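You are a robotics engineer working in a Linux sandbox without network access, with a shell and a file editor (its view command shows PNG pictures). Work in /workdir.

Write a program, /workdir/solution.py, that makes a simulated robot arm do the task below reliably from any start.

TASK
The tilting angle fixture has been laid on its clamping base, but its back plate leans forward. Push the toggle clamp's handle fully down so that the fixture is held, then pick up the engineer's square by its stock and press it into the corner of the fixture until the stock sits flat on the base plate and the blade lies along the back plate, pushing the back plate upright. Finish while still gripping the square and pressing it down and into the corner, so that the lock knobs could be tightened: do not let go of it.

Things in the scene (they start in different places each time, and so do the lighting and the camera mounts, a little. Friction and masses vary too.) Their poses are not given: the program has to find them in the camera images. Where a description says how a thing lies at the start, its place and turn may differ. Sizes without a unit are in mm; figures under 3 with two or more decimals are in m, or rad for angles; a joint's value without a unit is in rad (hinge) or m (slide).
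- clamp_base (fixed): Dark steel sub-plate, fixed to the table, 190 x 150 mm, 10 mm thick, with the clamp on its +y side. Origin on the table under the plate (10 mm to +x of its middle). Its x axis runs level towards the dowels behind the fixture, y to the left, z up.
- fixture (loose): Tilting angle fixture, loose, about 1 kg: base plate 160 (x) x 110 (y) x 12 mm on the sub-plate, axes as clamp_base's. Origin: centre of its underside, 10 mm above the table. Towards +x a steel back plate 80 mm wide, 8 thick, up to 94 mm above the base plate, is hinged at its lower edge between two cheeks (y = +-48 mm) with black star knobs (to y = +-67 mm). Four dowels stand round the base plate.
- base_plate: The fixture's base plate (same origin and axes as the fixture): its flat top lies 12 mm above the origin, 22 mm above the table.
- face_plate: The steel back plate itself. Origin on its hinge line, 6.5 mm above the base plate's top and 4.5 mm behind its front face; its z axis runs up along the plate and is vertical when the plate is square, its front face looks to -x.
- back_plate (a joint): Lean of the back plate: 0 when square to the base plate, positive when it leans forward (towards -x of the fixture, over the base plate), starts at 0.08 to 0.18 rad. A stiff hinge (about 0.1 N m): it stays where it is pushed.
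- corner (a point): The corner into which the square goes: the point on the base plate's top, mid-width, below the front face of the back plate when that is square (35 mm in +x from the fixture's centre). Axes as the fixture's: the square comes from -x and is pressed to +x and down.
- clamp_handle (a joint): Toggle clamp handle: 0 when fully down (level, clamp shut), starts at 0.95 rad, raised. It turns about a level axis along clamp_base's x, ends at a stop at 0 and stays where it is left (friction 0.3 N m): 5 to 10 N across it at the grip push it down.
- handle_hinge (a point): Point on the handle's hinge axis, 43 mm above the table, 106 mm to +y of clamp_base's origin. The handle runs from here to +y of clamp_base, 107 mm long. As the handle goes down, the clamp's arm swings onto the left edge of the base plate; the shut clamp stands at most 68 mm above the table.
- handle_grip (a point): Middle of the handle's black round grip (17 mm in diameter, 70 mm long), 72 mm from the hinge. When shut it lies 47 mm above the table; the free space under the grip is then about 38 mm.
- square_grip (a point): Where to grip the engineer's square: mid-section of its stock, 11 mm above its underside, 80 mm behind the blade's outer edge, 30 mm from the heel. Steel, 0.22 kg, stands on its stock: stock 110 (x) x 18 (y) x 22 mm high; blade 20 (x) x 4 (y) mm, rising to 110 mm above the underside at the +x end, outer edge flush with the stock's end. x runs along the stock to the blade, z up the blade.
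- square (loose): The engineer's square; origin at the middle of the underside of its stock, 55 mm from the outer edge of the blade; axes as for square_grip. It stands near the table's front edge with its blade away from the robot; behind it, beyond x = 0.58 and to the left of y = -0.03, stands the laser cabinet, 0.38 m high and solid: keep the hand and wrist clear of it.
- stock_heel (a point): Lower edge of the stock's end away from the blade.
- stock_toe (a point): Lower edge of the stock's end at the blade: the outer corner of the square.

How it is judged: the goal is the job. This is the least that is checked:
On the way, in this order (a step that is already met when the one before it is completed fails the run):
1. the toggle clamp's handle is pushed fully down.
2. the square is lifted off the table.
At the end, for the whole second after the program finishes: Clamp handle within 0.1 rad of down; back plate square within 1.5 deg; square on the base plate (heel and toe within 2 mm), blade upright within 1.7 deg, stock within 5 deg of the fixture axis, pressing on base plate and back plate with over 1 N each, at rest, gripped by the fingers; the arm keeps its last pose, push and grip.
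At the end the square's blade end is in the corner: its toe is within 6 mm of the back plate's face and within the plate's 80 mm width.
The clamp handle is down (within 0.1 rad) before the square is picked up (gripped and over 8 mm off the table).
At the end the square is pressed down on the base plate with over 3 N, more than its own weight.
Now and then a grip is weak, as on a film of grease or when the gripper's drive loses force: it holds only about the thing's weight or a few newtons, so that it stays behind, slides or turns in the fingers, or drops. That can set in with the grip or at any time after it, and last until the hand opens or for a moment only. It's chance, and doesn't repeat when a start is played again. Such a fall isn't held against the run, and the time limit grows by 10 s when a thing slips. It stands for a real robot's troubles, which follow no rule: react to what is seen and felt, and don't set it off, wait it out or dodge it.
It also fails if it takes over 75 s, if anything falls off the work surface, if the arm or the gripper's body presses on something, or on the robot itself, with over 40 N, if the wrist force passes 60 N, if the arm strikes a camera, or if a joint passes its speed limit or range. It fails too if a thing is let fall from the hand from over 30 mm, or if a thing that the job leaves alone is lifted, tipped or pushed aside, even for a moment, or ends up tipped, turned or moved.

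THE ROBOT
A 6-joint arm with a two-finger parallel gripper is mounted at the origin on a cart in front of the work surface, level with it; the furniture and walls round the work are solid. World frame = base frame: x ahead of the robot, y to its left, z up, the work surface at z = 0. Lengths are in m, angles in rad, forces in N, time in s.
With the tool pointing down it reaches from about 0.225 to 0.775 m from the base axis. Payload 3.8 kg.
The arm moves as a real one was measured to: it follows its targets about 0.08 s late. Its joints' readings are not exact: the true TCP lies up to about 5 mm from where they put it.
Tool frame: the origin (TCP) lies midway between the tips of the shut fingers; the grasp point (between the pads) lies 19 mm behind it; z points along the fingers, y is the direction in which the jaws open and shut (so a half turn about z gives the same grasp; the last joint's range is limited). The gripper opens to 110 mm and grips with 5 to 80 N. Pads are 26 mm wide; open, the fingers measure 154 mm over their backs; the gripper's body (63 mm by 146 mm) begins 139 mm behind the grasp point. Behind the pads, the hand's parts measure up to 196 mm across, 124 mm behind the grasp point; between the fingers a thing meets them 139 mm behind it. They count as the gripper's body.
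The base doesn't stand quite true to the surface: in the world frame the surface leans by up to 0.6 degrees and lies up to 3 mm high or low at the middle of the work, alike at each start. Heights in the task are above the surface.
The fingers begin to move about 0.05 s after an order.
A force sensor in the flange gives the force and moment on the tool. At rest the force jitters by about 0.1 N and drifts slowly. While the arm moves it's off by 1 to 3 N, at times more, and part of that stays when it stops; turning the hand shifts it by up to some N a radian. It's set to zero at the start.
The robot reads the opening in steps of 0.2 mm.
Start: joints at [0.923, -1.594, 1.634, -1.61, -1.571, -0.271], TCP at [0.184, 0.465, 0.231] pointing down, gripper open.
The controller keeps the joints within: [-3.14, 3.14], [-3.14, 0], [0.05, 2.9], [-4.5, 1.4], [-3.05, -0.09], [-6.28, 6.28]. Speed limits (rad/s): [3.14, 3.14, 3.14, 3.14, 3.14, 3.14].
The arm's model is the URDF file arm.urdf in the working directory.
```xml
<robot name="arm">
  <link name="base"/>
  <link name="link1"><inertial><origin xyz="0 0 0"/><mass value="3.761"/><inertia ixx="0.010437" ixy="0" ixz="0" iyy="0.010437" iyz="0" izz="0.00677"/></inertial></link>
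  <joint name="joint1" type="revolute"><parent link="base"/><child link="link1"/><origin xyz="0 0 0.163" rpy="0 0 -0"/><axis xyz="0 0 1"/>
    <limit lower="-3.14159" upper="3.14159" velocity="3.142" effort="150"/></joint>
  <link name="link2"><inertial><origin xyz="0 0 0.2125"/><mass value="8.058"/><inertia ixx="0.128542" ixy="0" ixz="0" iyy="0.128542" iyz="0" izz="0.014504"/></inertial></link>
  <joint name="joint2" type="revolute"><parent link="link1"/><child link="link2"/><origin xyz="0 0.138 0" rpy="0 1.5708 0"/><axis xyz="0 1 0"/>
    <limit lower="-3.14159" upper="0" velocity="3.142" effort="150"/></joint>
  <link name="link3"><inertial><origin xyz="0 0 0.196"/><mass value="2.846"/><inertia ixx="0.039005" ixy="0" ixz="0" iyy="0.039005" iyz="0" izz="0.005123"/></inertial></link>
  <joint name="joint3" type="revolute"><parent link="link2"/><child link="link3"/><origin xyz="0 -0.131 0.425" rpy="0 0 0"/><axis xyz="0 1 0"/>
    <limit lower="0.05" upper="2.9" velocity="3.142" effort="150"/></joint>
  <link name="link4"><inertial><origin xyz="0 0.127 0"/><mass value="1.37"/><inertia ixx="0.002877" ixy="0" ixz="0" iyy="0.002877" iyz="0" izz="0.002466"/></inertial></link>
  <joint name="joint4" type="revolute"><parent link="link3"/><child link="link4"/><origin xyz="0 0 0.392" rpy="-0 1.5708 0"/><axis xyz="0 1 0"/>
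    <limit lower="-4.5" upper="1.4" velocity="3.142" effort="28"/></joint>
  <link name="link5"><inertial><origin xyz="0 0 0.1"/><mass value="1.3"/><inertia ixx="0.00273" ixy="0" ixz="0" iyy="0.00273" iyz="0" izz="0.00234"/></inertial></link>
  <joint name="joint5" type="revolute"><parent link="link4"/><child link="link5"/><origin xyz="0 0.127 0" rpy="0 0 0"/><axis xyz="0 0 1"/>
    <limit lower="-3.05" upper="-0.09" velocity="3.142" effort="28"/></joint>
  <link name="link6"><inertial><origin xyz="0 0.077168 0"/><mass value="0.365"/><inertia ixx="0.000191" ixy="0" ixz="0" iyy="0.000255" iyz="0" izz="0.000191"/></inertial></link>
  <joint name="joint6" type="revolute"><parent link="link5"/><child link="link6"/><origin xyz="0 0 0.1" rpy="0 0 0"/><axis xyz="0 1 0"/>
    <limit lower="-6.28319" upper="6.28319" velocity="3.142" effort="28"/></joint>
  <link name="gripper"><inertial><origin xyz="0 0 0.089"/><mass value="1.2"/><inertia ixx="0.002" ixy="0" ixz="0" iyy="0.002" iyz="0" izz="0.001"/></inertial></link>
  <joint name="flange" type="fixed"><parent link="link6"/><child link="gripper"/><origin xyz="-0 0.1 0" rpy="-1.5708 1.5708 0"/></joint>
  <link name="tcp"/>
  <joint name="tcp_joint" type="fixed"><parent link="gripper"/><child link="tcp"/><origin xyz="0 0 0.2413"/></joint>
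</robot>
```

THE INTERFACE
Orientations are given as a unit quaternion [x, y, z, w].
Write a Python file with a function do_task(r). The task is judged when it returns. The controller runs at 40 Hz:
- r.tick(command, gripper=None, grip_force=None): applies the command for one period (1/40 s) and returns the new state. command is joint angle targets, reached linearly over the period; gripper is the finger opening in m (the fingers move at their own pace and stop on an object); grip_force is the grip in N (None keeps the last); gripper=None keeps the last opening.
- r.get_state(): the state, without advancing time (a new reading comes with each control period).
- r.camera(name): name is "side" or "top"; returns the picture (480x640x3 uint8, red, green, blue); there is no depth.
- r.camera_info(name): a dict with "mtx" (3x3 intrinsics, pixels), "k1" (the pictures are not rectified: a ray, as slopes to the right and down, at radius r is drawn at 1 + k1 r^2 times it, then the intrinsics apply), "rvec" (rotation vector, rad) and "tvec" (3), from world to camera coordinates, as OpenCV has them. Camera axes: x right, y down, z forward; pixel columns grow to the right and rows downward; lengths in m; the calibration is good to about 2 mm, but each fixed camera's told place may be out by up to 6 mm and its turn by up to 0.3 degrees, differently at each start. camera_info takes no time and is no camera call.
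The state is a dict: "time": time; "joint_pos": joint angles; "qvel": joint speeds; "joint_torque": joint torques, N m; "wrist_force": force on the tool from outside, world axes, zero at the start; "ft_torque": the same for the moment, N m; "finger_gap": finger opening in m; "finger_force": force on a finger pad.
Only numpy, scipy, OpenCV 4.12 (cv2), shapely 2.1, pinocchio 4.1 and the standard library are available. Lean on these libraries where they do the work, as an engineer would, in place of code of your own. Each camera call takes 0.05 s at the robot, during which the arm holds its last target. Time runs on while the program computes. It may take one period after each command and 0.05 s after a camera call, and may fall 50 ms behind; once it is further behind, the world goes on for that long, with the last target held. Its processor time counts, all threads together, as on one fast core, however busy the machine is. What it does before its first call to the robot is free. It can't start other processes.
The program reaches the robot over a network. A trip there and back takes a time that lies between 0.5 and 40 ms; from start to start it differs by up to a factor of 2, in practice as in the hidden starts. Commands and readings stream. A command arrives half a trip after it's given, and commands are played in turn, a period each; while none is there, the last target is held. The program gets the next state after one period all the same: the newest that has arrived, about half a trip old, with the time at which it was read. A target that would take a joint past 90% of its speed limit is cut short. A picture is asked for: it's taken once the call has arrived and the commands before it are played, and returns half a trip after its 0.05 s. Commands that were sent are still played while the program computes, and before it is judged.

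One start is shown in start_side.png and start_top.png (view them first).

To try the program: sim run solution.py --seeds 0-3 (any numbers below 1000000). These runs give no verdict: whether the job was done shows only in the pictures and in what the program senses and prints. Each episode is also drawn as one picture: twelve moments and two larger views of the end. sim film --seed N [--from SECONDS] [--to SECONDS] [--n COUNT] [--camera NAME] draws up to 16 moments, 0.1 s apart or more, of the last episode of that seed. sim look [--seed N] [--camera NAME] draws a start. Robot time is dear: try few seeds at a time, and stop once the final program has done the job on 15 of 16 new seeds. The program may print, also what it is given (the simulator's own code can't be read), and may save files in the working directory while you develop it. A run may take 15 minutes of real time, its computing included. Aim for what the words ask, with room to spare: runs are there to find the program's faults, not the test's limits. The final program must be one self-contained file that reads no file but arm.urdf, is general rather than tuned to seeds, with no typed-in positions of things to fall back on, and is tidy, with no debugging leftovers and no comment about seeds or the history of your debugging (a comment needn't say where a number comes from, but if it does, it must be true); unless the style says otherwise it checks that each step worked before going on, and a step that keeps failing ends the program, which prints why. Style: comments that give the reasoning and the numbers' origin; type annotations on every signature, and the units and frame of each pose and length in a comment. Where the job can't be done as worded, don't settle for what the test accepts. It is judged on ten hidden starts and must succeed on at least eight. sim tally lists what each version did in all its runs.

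View /workdir/start_side.png

View /workdir/start_top.png

```bash
cd /workdir; ls -la; sim --help; sim run --help; sim look --help; sim film --help; nproc; python -V
```

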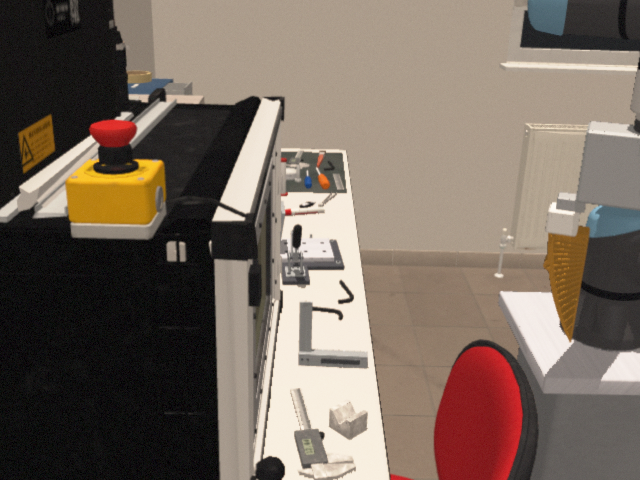

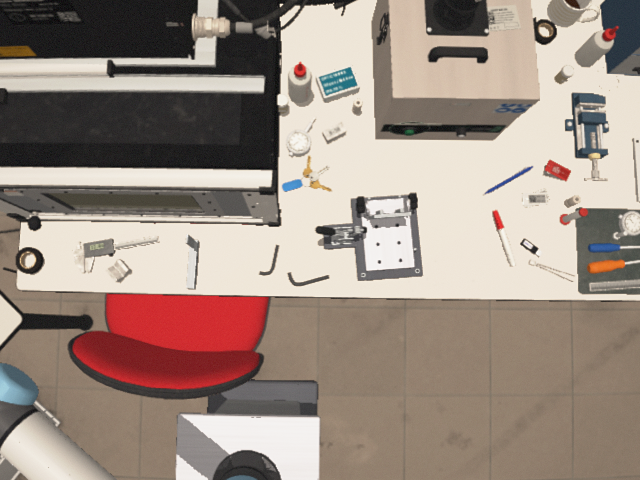

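```text
total 932
drwxr-xr-x  3 agent agent   4096 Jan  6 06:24 .
drwxr-xr-x 23 root  root    4096 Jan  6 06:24 ..
-rw-r--r--  1 agent agent   2853 Jan  1  1970 arm.urdf
drwxr-xr-x  2 agent agent   4096 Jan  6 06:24 pics
-rw-r--r--  1 agent agent 494450 Jan  1  1970 start_side.png
-rw-r--r--  1 agent agent 441744 Jan  1  1970 start_top.png
usage: sim [-h] {run,look,film,tally} ...

positional arguments:
  {run,look,film,tally}

options:
  -h, --help            show this help message and exit
usage: sim run [-h] [--seeds SEEDS] [--film] program

positional arguments:
  program

options:
  -h, --help     show this help message and exit
  --seeds SEEDS
  --film
usage: sim look [-h] [--seed SEED] [--camera CAMERA]

options:
  -h, --help       show this help message and exit
  --seed SEED
  --camera CAMERA
usage: sim film [-h] [--seed SEED] [--from START] [--to STOP] [--n N]
                [--camera CAMERA]

options:
  -h, --help       show this help message and exit
  --seed SEED
  --from START
  --to STOP
  --n N
  --camera CAMERA
4
Python 3.13.15
```

```bash
cd /workdir; for s in 0 1 2 3; do sim look --seed $s; done; ls pics; sim tally
cat > probe.py <<'E'
import numpy as np, cv2, pickle, time
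def do_task(r):
    d={}
    for n in ("top","side"):
        d[n]=r.camera(n); d[n+"_i"]=r.camera_info(n); print(n,d[n+"_i"])
    print(r.get_state())
    pickle.dump(d,open("data/start_%d.pkl"%(time.time_ns()//1000),"wb"))
E
mkdir -p data; sim run probe.py --seeds 0-1; ls data
```

```text
picture: /workdir/pics/look_1.png
picture: /workdir/pics/look_2.png
picture: /workdir/pics/look_3.png
picture: /workdir/pics/look_4.png
look_1.png
look_2.png
look_3.png
look_4.png
no runs yet
seed 0: ran (1.41 s)
  peaks (forces smoothed over 0.04 s; joint_speed as a share of its limit): {'wrist_N': 0.02, 'joint_speed': 0.0}
  printed:
    top {'mtx': array([[621.62493522,   0.        , 304.07103566],
           [  0.        , 621.62493522, 242.54083359],
           [  0.        ,   0.        ,   1.        ]]), 'k1': -0.1303260627328855, 'rvec': array([ 2.14693766, -2.14069098,  0.16802459]), 'tvec': array([-0.09563173,  0.54785246,  1.32081829])}
    side {'mtx': array([[715.71584281,   0.        , 311.61249902],
           [  0.        , 715.71584281, 241.91959167],
           [  0.        ,   0.        ,   1.        ]]), 'k1': -0.03705193577425825, 'rvec': array([-0.01938826, -2.59333197,  1.74128263]), 'tvec': array([0.52426455, 0.11837744, 1.24905098])}
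    {'time': 0.1083, 'joint_pos': array([ 0.922692, -1.594308,  1.6338  , -1.610292, -1.570788, -0.271296]), 'qvel': array([ 7.81838221e-04, -3.73428320e-04,  9.27615999e-04, -8.16012532e-04,
            1.27765958e-03, -6.54754724e-05]), 'joint_torque': array([ 2.74110192e-01, -2.38553686e+01, -2.45387028e+01, -2.79357918e+00,
            1.80928272e-02,  1.08666825e-02]), 'wrist_force': array([-0.06806253,  0.14323203,  0.0111621 ]), 'ft_torque': array([ 0.00219953, -0.00928034,  0.00167609]), 'finger_force': 0.0, 'finger_gap': 0.110556}
seed 1: ran (1.42 s)
  peaks (forces smoothed over 0.04 s; joint_speed as a share of its limit): {'wrist_N': 0.02, 'joint_speed': 0.0}
  printed:
    top {'mtx': array([[621.62493522,   0.        , 304.07103566],
           [  0.        , 621.62493522, 242.54083359],
           [  0.        ,   0.        ,   1.        ]]), 'k1': -0.1303260627328855, 'rvec': array([ 2.13819836, -2.17887226,  0.14639121]), 'tvec': array([-0.101744  ,  0.51669015,  1.32892485])}
    side {'mtx': array([[715.71584281,   0.        , 311.61249902],
           [  0.        , 715.71584281, 241.91959167],
           [  0.        ,   0.        ,   1.        ]]), 'k1': -0.03705193577425825, 'rvec': array([-0.03532938, -2.62025956,  1.72307889]), 'tvec': array([0.52177856, 0.11278018, 1.27341917])}
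    {'time': 0.1167, 'joint_pos': array([ 0.922692, -1.594308,  1.6338  , -1.610292, -1.5708  , -0.271296]), 'qvel': array([-6.76519865e-05,  7.61212908e-05, -2.88214953e-04, -3.94373939e-04,
           -9.49302418e-04,  9.71677259e-04]), 'joint_torque': array([ 2.67312580e-01, -2.38481482e+01, -2.45368839e+01, -2.79412235e+00,
            1.74866896e-02,  6.85813813e-03]), 'wrist_force': array([ 0.22073913, -0.01158751, -0.08436213]), 'ft_torque': array([-0.00114123,  0.00665795,  0.00135793]), 'finger_force': 0.0, 'finger_gap': 0.110556}
2 run
start_1799216711346182.pkl
start_1799216711389889.pkl
```

View /workdir/pics/look_1.png

```bash
cd /workdir; ls -la pics; python -c "
import cv2
for i in range(1,5): print(cv2.imread(f'pics/look_{i}.png').shape)"; sim tally
```

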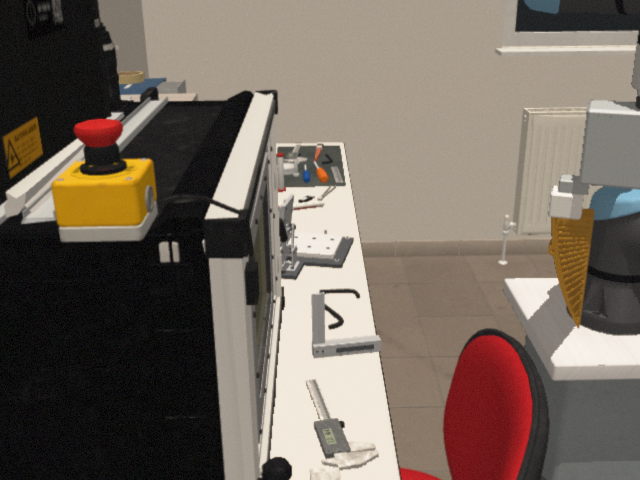

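```text
total 1964
drwxr-xr-x 2 agent agent   4096 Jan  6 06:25 .
drwxr-xr-x 4 agent agent   4096 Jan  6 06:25 ..
-rw-r--r-- 1 agent agent 496304 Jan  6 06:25 look_1.png
-rw-r--r-- 1 agent agent 495944 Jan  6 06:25 look_2.png
-rw-r--r-- 1 agent agent 494478 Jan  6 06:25 look_3.png
-rw-r--r-- 1 agent agent 505412 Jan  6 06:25 look_4.png
(480, 640, 3)
(480, 640, 3)
(480, 640, 3)
(480, 640, 3)
version 1, probe.py: 2 runs, on seeds 0-1; peak wrist force 0 N, highest fall 0 mm, largest shift of a thing to be left alone 0 mm
The program as it stands hasn't run.
```

```bash
cd /workdir; mkdir -p looks; for s in $(seq 0 15); do for c in top side; do p=$(sim look --seed $s --camera $c | awk '{print $2}'); mv $p looks/${c}_$s.png; done; done
python -c "
import cv2,numpy as np
ims=[cv2.resize(cv2.imread(f'looks/top_{s}.png')[150:320,130:470],None,fx=1.5,fy=1.5,interpolation=cv2.INTER_CUBIC) for s in range(15)]
cv2.imwrite('m.png',np.vstack([np.hstack(ims[i:i+3]) for i in range(0,15,3)]))
ims=[cv2.resize(cv2.imread(f'looks/side_{s}.png')[180:400,240:410],None,fx=1.7,fy=1.7,interpolation=cv2.INTER_CUBIC) for s in range(15)]
cv2.imwrite('m2.png',np.vstack([np.hstack(ims[i:i+5]) for i in range(0,15,5)]))
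cv2.imwrite('m3.png',cv2.resize(cv2.imread('start_top.png')[180:300,300:440],None,fx=8,fy=8,interpolation=cv2.INTER_CUBIC))
"
```

View /workdir/m.png

View /workdir/m2.png

View /workdir/m3.png

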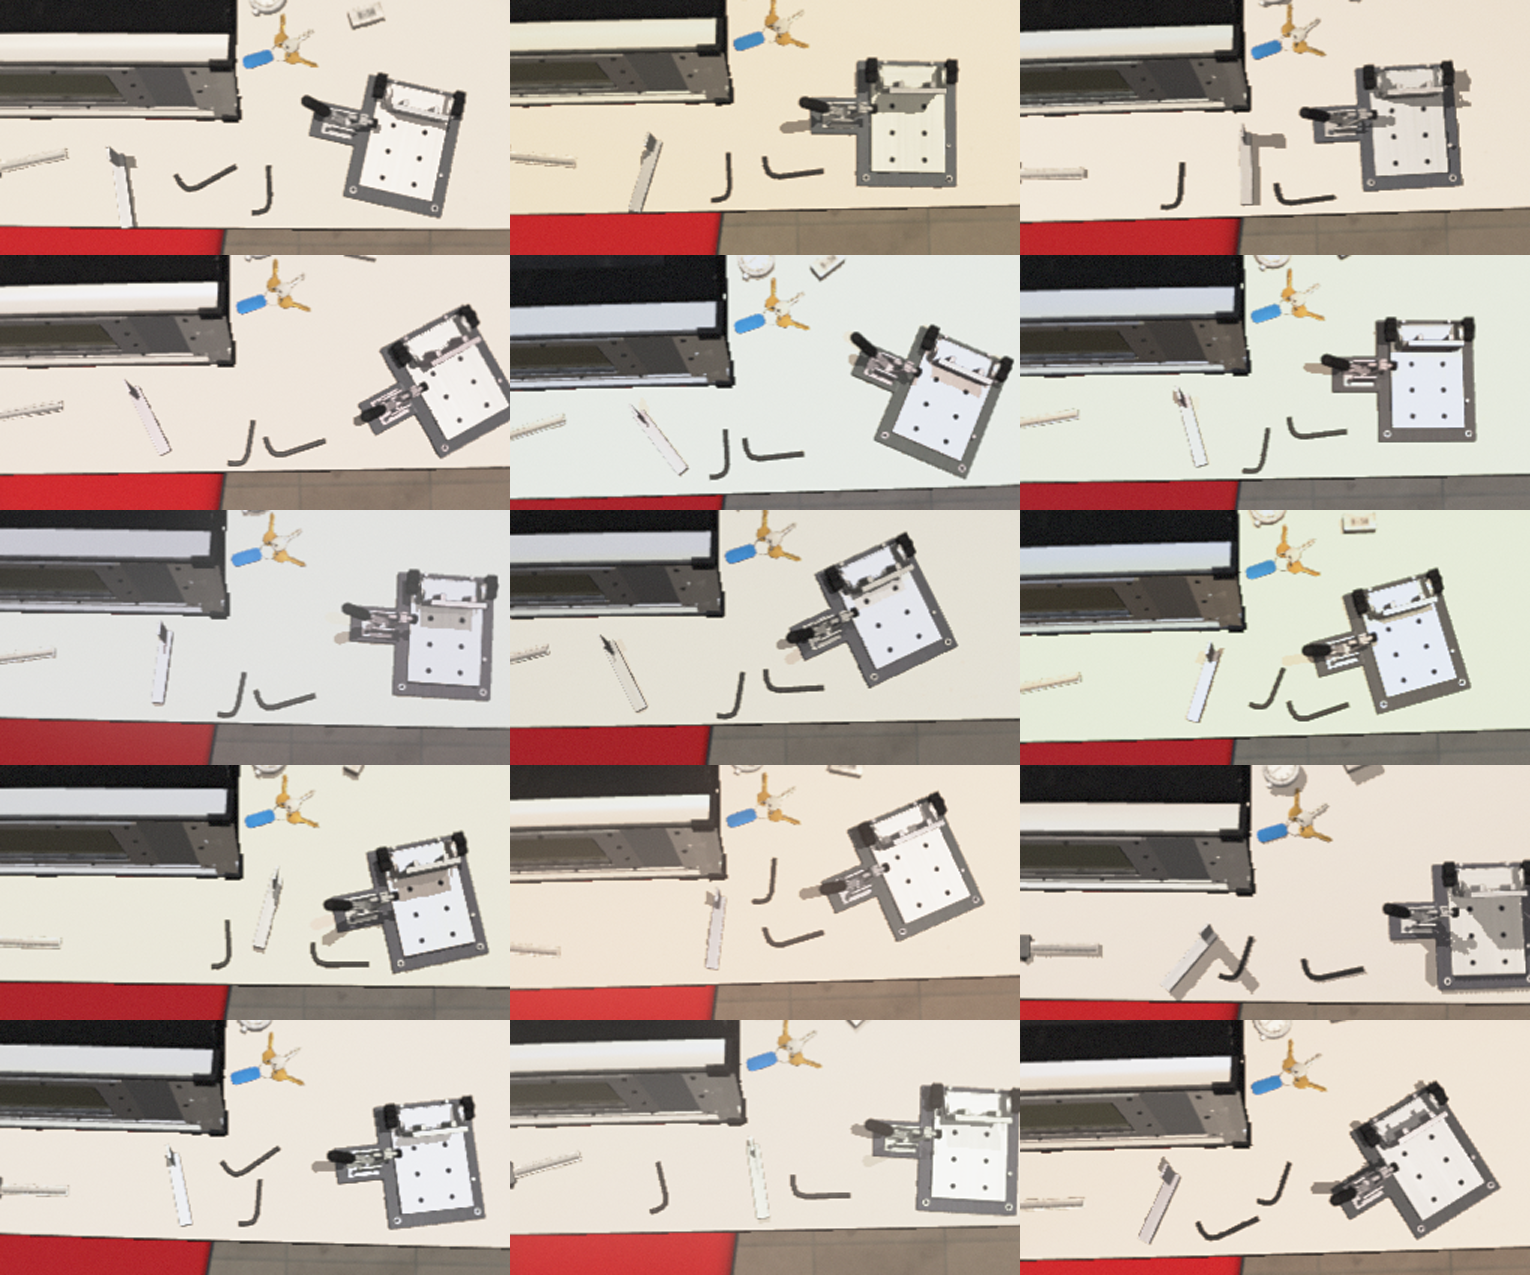

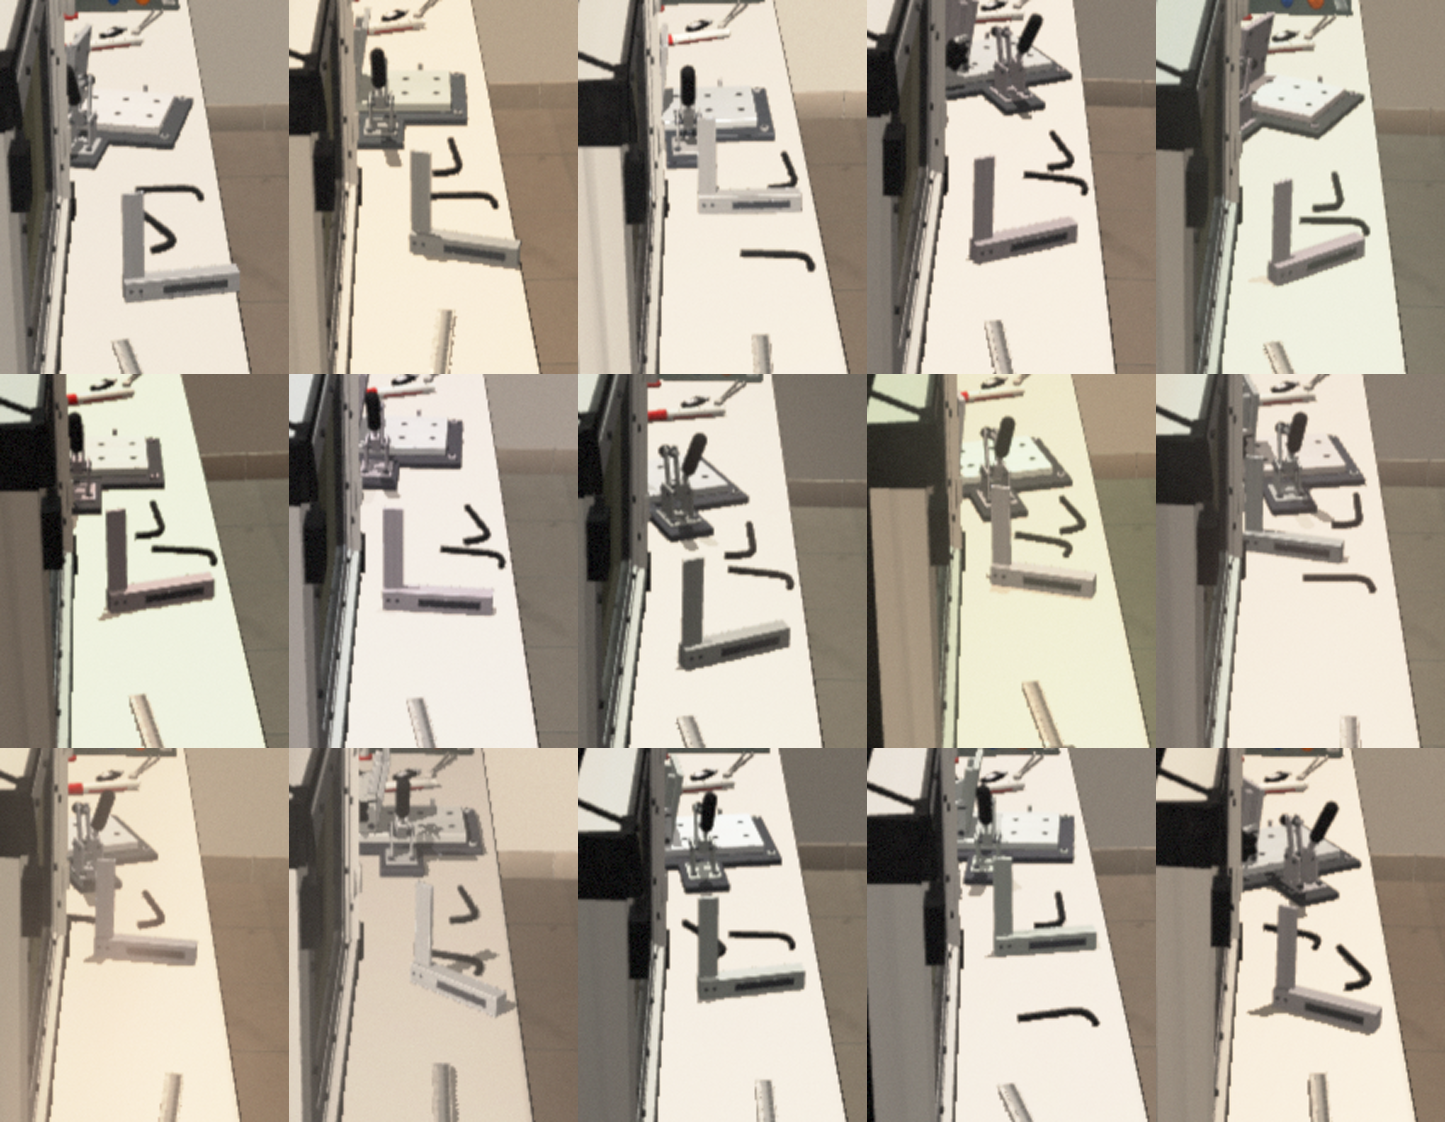

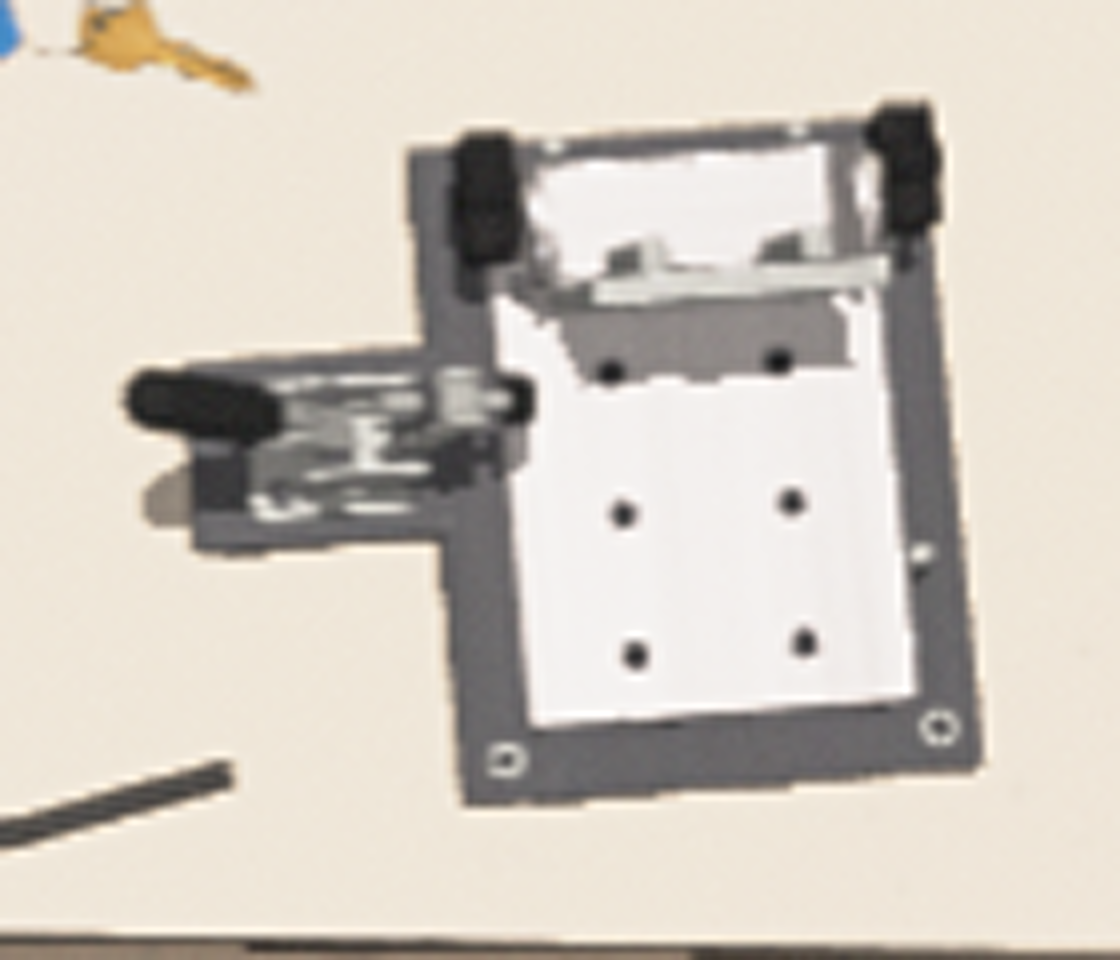

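```bash
cd /workdir; rm data/*; cat > probe.py <<'E'
import numpy as np, pickle, time
def do_task(r):
    d={}
    for n in ("top","side"):
        d[n]=[r.camera(n) for _ in range(3)]; d[n+"_i"]=r.camera_info(n)
    f="data/s%d.pkl"%(time.time_ns()//1000); print(f)
    pickle.dump(d,open(f,"wb"))
E
sim run probe.py --seeds 0-23 > p.log; python - <<'E'
import re,os,pickle,numpy as np,cv2
for s,f in re.findall(r'seed (\d+):.*?(data/s\d+.pkl)',open('p.log').read(),re.S): os.rename(f,f'data/{s}.pkl')
for s in range(24):
    d=pickle.load(open(f'data/{s}.pkl','rb'))
    o=[]
    for n in ('top','side'):
        i=d[n+'_i'];R=cv2.Rodrigues(i['rvec'])[0];o+=[(-R.T@i['tvec']).round(3),R[2].round(3),np.std(d[n][0].astype(float)-d[n][1]).round(2)]
    print(s,*o)
E
tail -5 p.log
```

```text
0 [ 0.341 -0.089  1.389] [ 0.152 -0.004 -0.988] 2.42 [0.512 1.111 0.594] [ 0.008 -0.926 -0.378] 3.98
1 [ 0.341 -0.1    1.385] [ 0.128 -0.009 -0.992] 2.52 [0.529 1.116 0.617] [-0.008 -0.918 -0.396] 4.01
2 [ 0.327 -0.107  1.413] [ 0.148  0.001 -0.989] 2.69 [0.534 1.111 0.612] [ 0.008 -0.919 -0.393] 3.99
3 [ 0.342 -0.108  1.408] [ 0.135  0.001 -0.991] 2.45 [0.511 1.109 0.609] [ 0.016 -0.917 -0.398] 4.16
4 [ 0.343 -0.102  1.381] [ 0.154 -0.011 -0.988] 2.79 [0.518 1.117 0.617] [ 0.018 -0.923 -0.384] 4.03
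5 [ 0.317 -0.101  1.411] [ 0.159 -0.006 -0.987] 2.78 [0.54  1.106 0.603] [-0.012 -0.918 -0.397] 4.39
6 [ 0.325 -0.12   1.412] [ 0.145  0.003 -0.989] 2.5 [0.515 1.106 0.618] [ 0.007 -0.913 -0.407] 4.21
7 [ 0.342 -0.091  1.381] [ 0.135 -0.029 -0.99 ] 2.79 [0.514 1.092 0.588] [ 0.011 -0.926 -0.377] 4.15
8 [ 0.316 -0.095  1.403] [ 0.163 -0.017 -0.986] 2.77 [0.54  1.119 0.611] [ 0.004 -0.919 -0.394] 4.08
9 [ 0.315 -0.106  1.408] [ 0.163  0.011 -0.987] 2.71 [0.531 1.091 0.601] [ 0.013 -0.916 -0.402] 4.02
10 [ 0.33  -0.105  1.415] [ 0.145 -0.016 -0.989] 2.21 [0.526 1.131 0.594] [-0.003 -0.926 -0.377] 3.62
11 [ 0.318 -0.103  1.382] [ 0.169 -0.001 -0.986] 2.64 [0.517 1.108 0.599] [ 0.014 -0.925 -0.38 ] 3.68
12 [ 0.322 -0.109  1.414] [ 0.155 -0.002 -0.988] 2.69 [0.535 1.1   0.614] [ 0.008 -0.921 -0.389] 4.33
13 [ 0.341 -0.115  1.391] [ 0.133  0.012 -0.991] 2.03 [0.539 1.093 0.598] [ 0.004 -0.925 -0.38 ] 4.24
14 [ 0.317 -0.106  1.382] [ 0.171  0.003 -0.985] 2.53 [0.545 1.125 0.598] [-0.    -0.926 -0.377] 4.3
15 [ 0.321 -0.117  1.382] [ 0.157  0.014 -0.987] 2.19 [0.544 1.094 0.612] [-0.005 -0.922 -0.388] 4.37
16 [ 0.315 -0.106  1.413] [ 0.152  0.    -0.988] 2.74 [0.545 1.102 0.612] [-0.022 -0.915 -0.402] 4.31
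17 [ 0.338 -0.093  1.38 ] [ 0.132 -0.007 -0.991] 2.34 [0.522 1.091 0.613] [-0.008 -0.914 -0.405] 4.16
18 [ 0.312 -0.113  1.407] [ 0.163  0.015 -0.987] 2.6 [0.517 1.109 0.627] [ 0.01  -0.911 -0.412] 4.1
19 [ 0.322 -0.111  1.411] [ 0.159  0.003 -0.987] 2.3 [0.52  1.125 0.597] [ 0.011 -0.926 -0.378] 4.29
20 [ 0.347 -0.095  1.409] [ 0.134 -0.025 -0.991] 2.57 [0.53  1.097 0.626] [ 0.019 -0.914 -0.406] 3.75
21 [ 0.34  -0.112  1.419] [ 0.158 -0.002 -0.988] 2.18 [0.53  1.124 0.585] [-0.016 -0.932 -0.363] 4.29
22 [ 0.343 -0.109  1.418] [ 0.151  0.002 -0.989] 2.8 [0.518 1.092 0.603] [-0.005 -0.923 -0.384] 3.85
23 [ 0.324 -0.101  1.412] [ 0.148 -0.022 -0.989] 2.76 [0.525 1.109 0.604] [-0.007 -0.925 -0.38 ] 4.22
seed 23: ran (1.64 s)
  peaks (forces smoothed over 0.04 s; joint_speed as a share of its limit): {'wrist_N': 0.02, 'joint_speed': 0.0}
  printed:
    data/s1799216921478516.pkl
24 run
```

```bash
cd /workdir; cat > dv.py <<'E'
import pickle,numpy as np,cv2
def load(s):
    d=pickle.load(open(f'data/{s}.pkl','rb'))
    return {n:(np.mean(d[n],0).astype(np.float32),d[n+'_i']) for n in('top','side')}
def proj(i,P):
    return cv2.projectPoints(np.asarray(P,float).reshape(-1,3),i['rvec'],i['tvec'],i['mtx'],np.array([i['k1'],0,0,0]))[0].reshape(-1,2)
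def ortho(im,i,x0,x1,y0,y1,z,res):
    X,Y=np.meshgrid(np.arange(x1,x0,-res),np.arange(y1,y0,-res),indexing='ij')
    uv=proj(i,np.stack([X,Y,0*X+z],-1)).reshape(*X.shape,2).astype(np.float32)
    return cv2.remap(im,uv[...,0],uv[...,1],cv2.INTER_CUBIC)
E
python - <<'E'
from dv import *
ims=[]
for s in range(24):
    im,i=load(s)['top']; o=ortho(im,i,0.35,0.75,-0.45,0.35,0.0,0.002).clip(0,255).astype(np.uint8)[...,::-1].copy()
    for x in (.4,.5,.6,.7): cv2.line(o,(0,int((.75-x)/.002)),(400,int((.75-x)/.002)),(255,0,0),1)
    for y in np.arange(-.4,.35,.1): cv2.line(o,(int((.35-y)/.002),0),(int((.35-y)/.002),200),(255,0,0) if abs(y)>.01 else (0,0,255),1)
    cv2.putText(o,str(s),(5,20),0,.6,(0,255,0),2)
    ims.append(o)
cv2.imwrite('m.png',np.vstack([np.hstack(ims[i:i+4]) for i in range(0,24,4)]))
E
```

View /workdir/m.png

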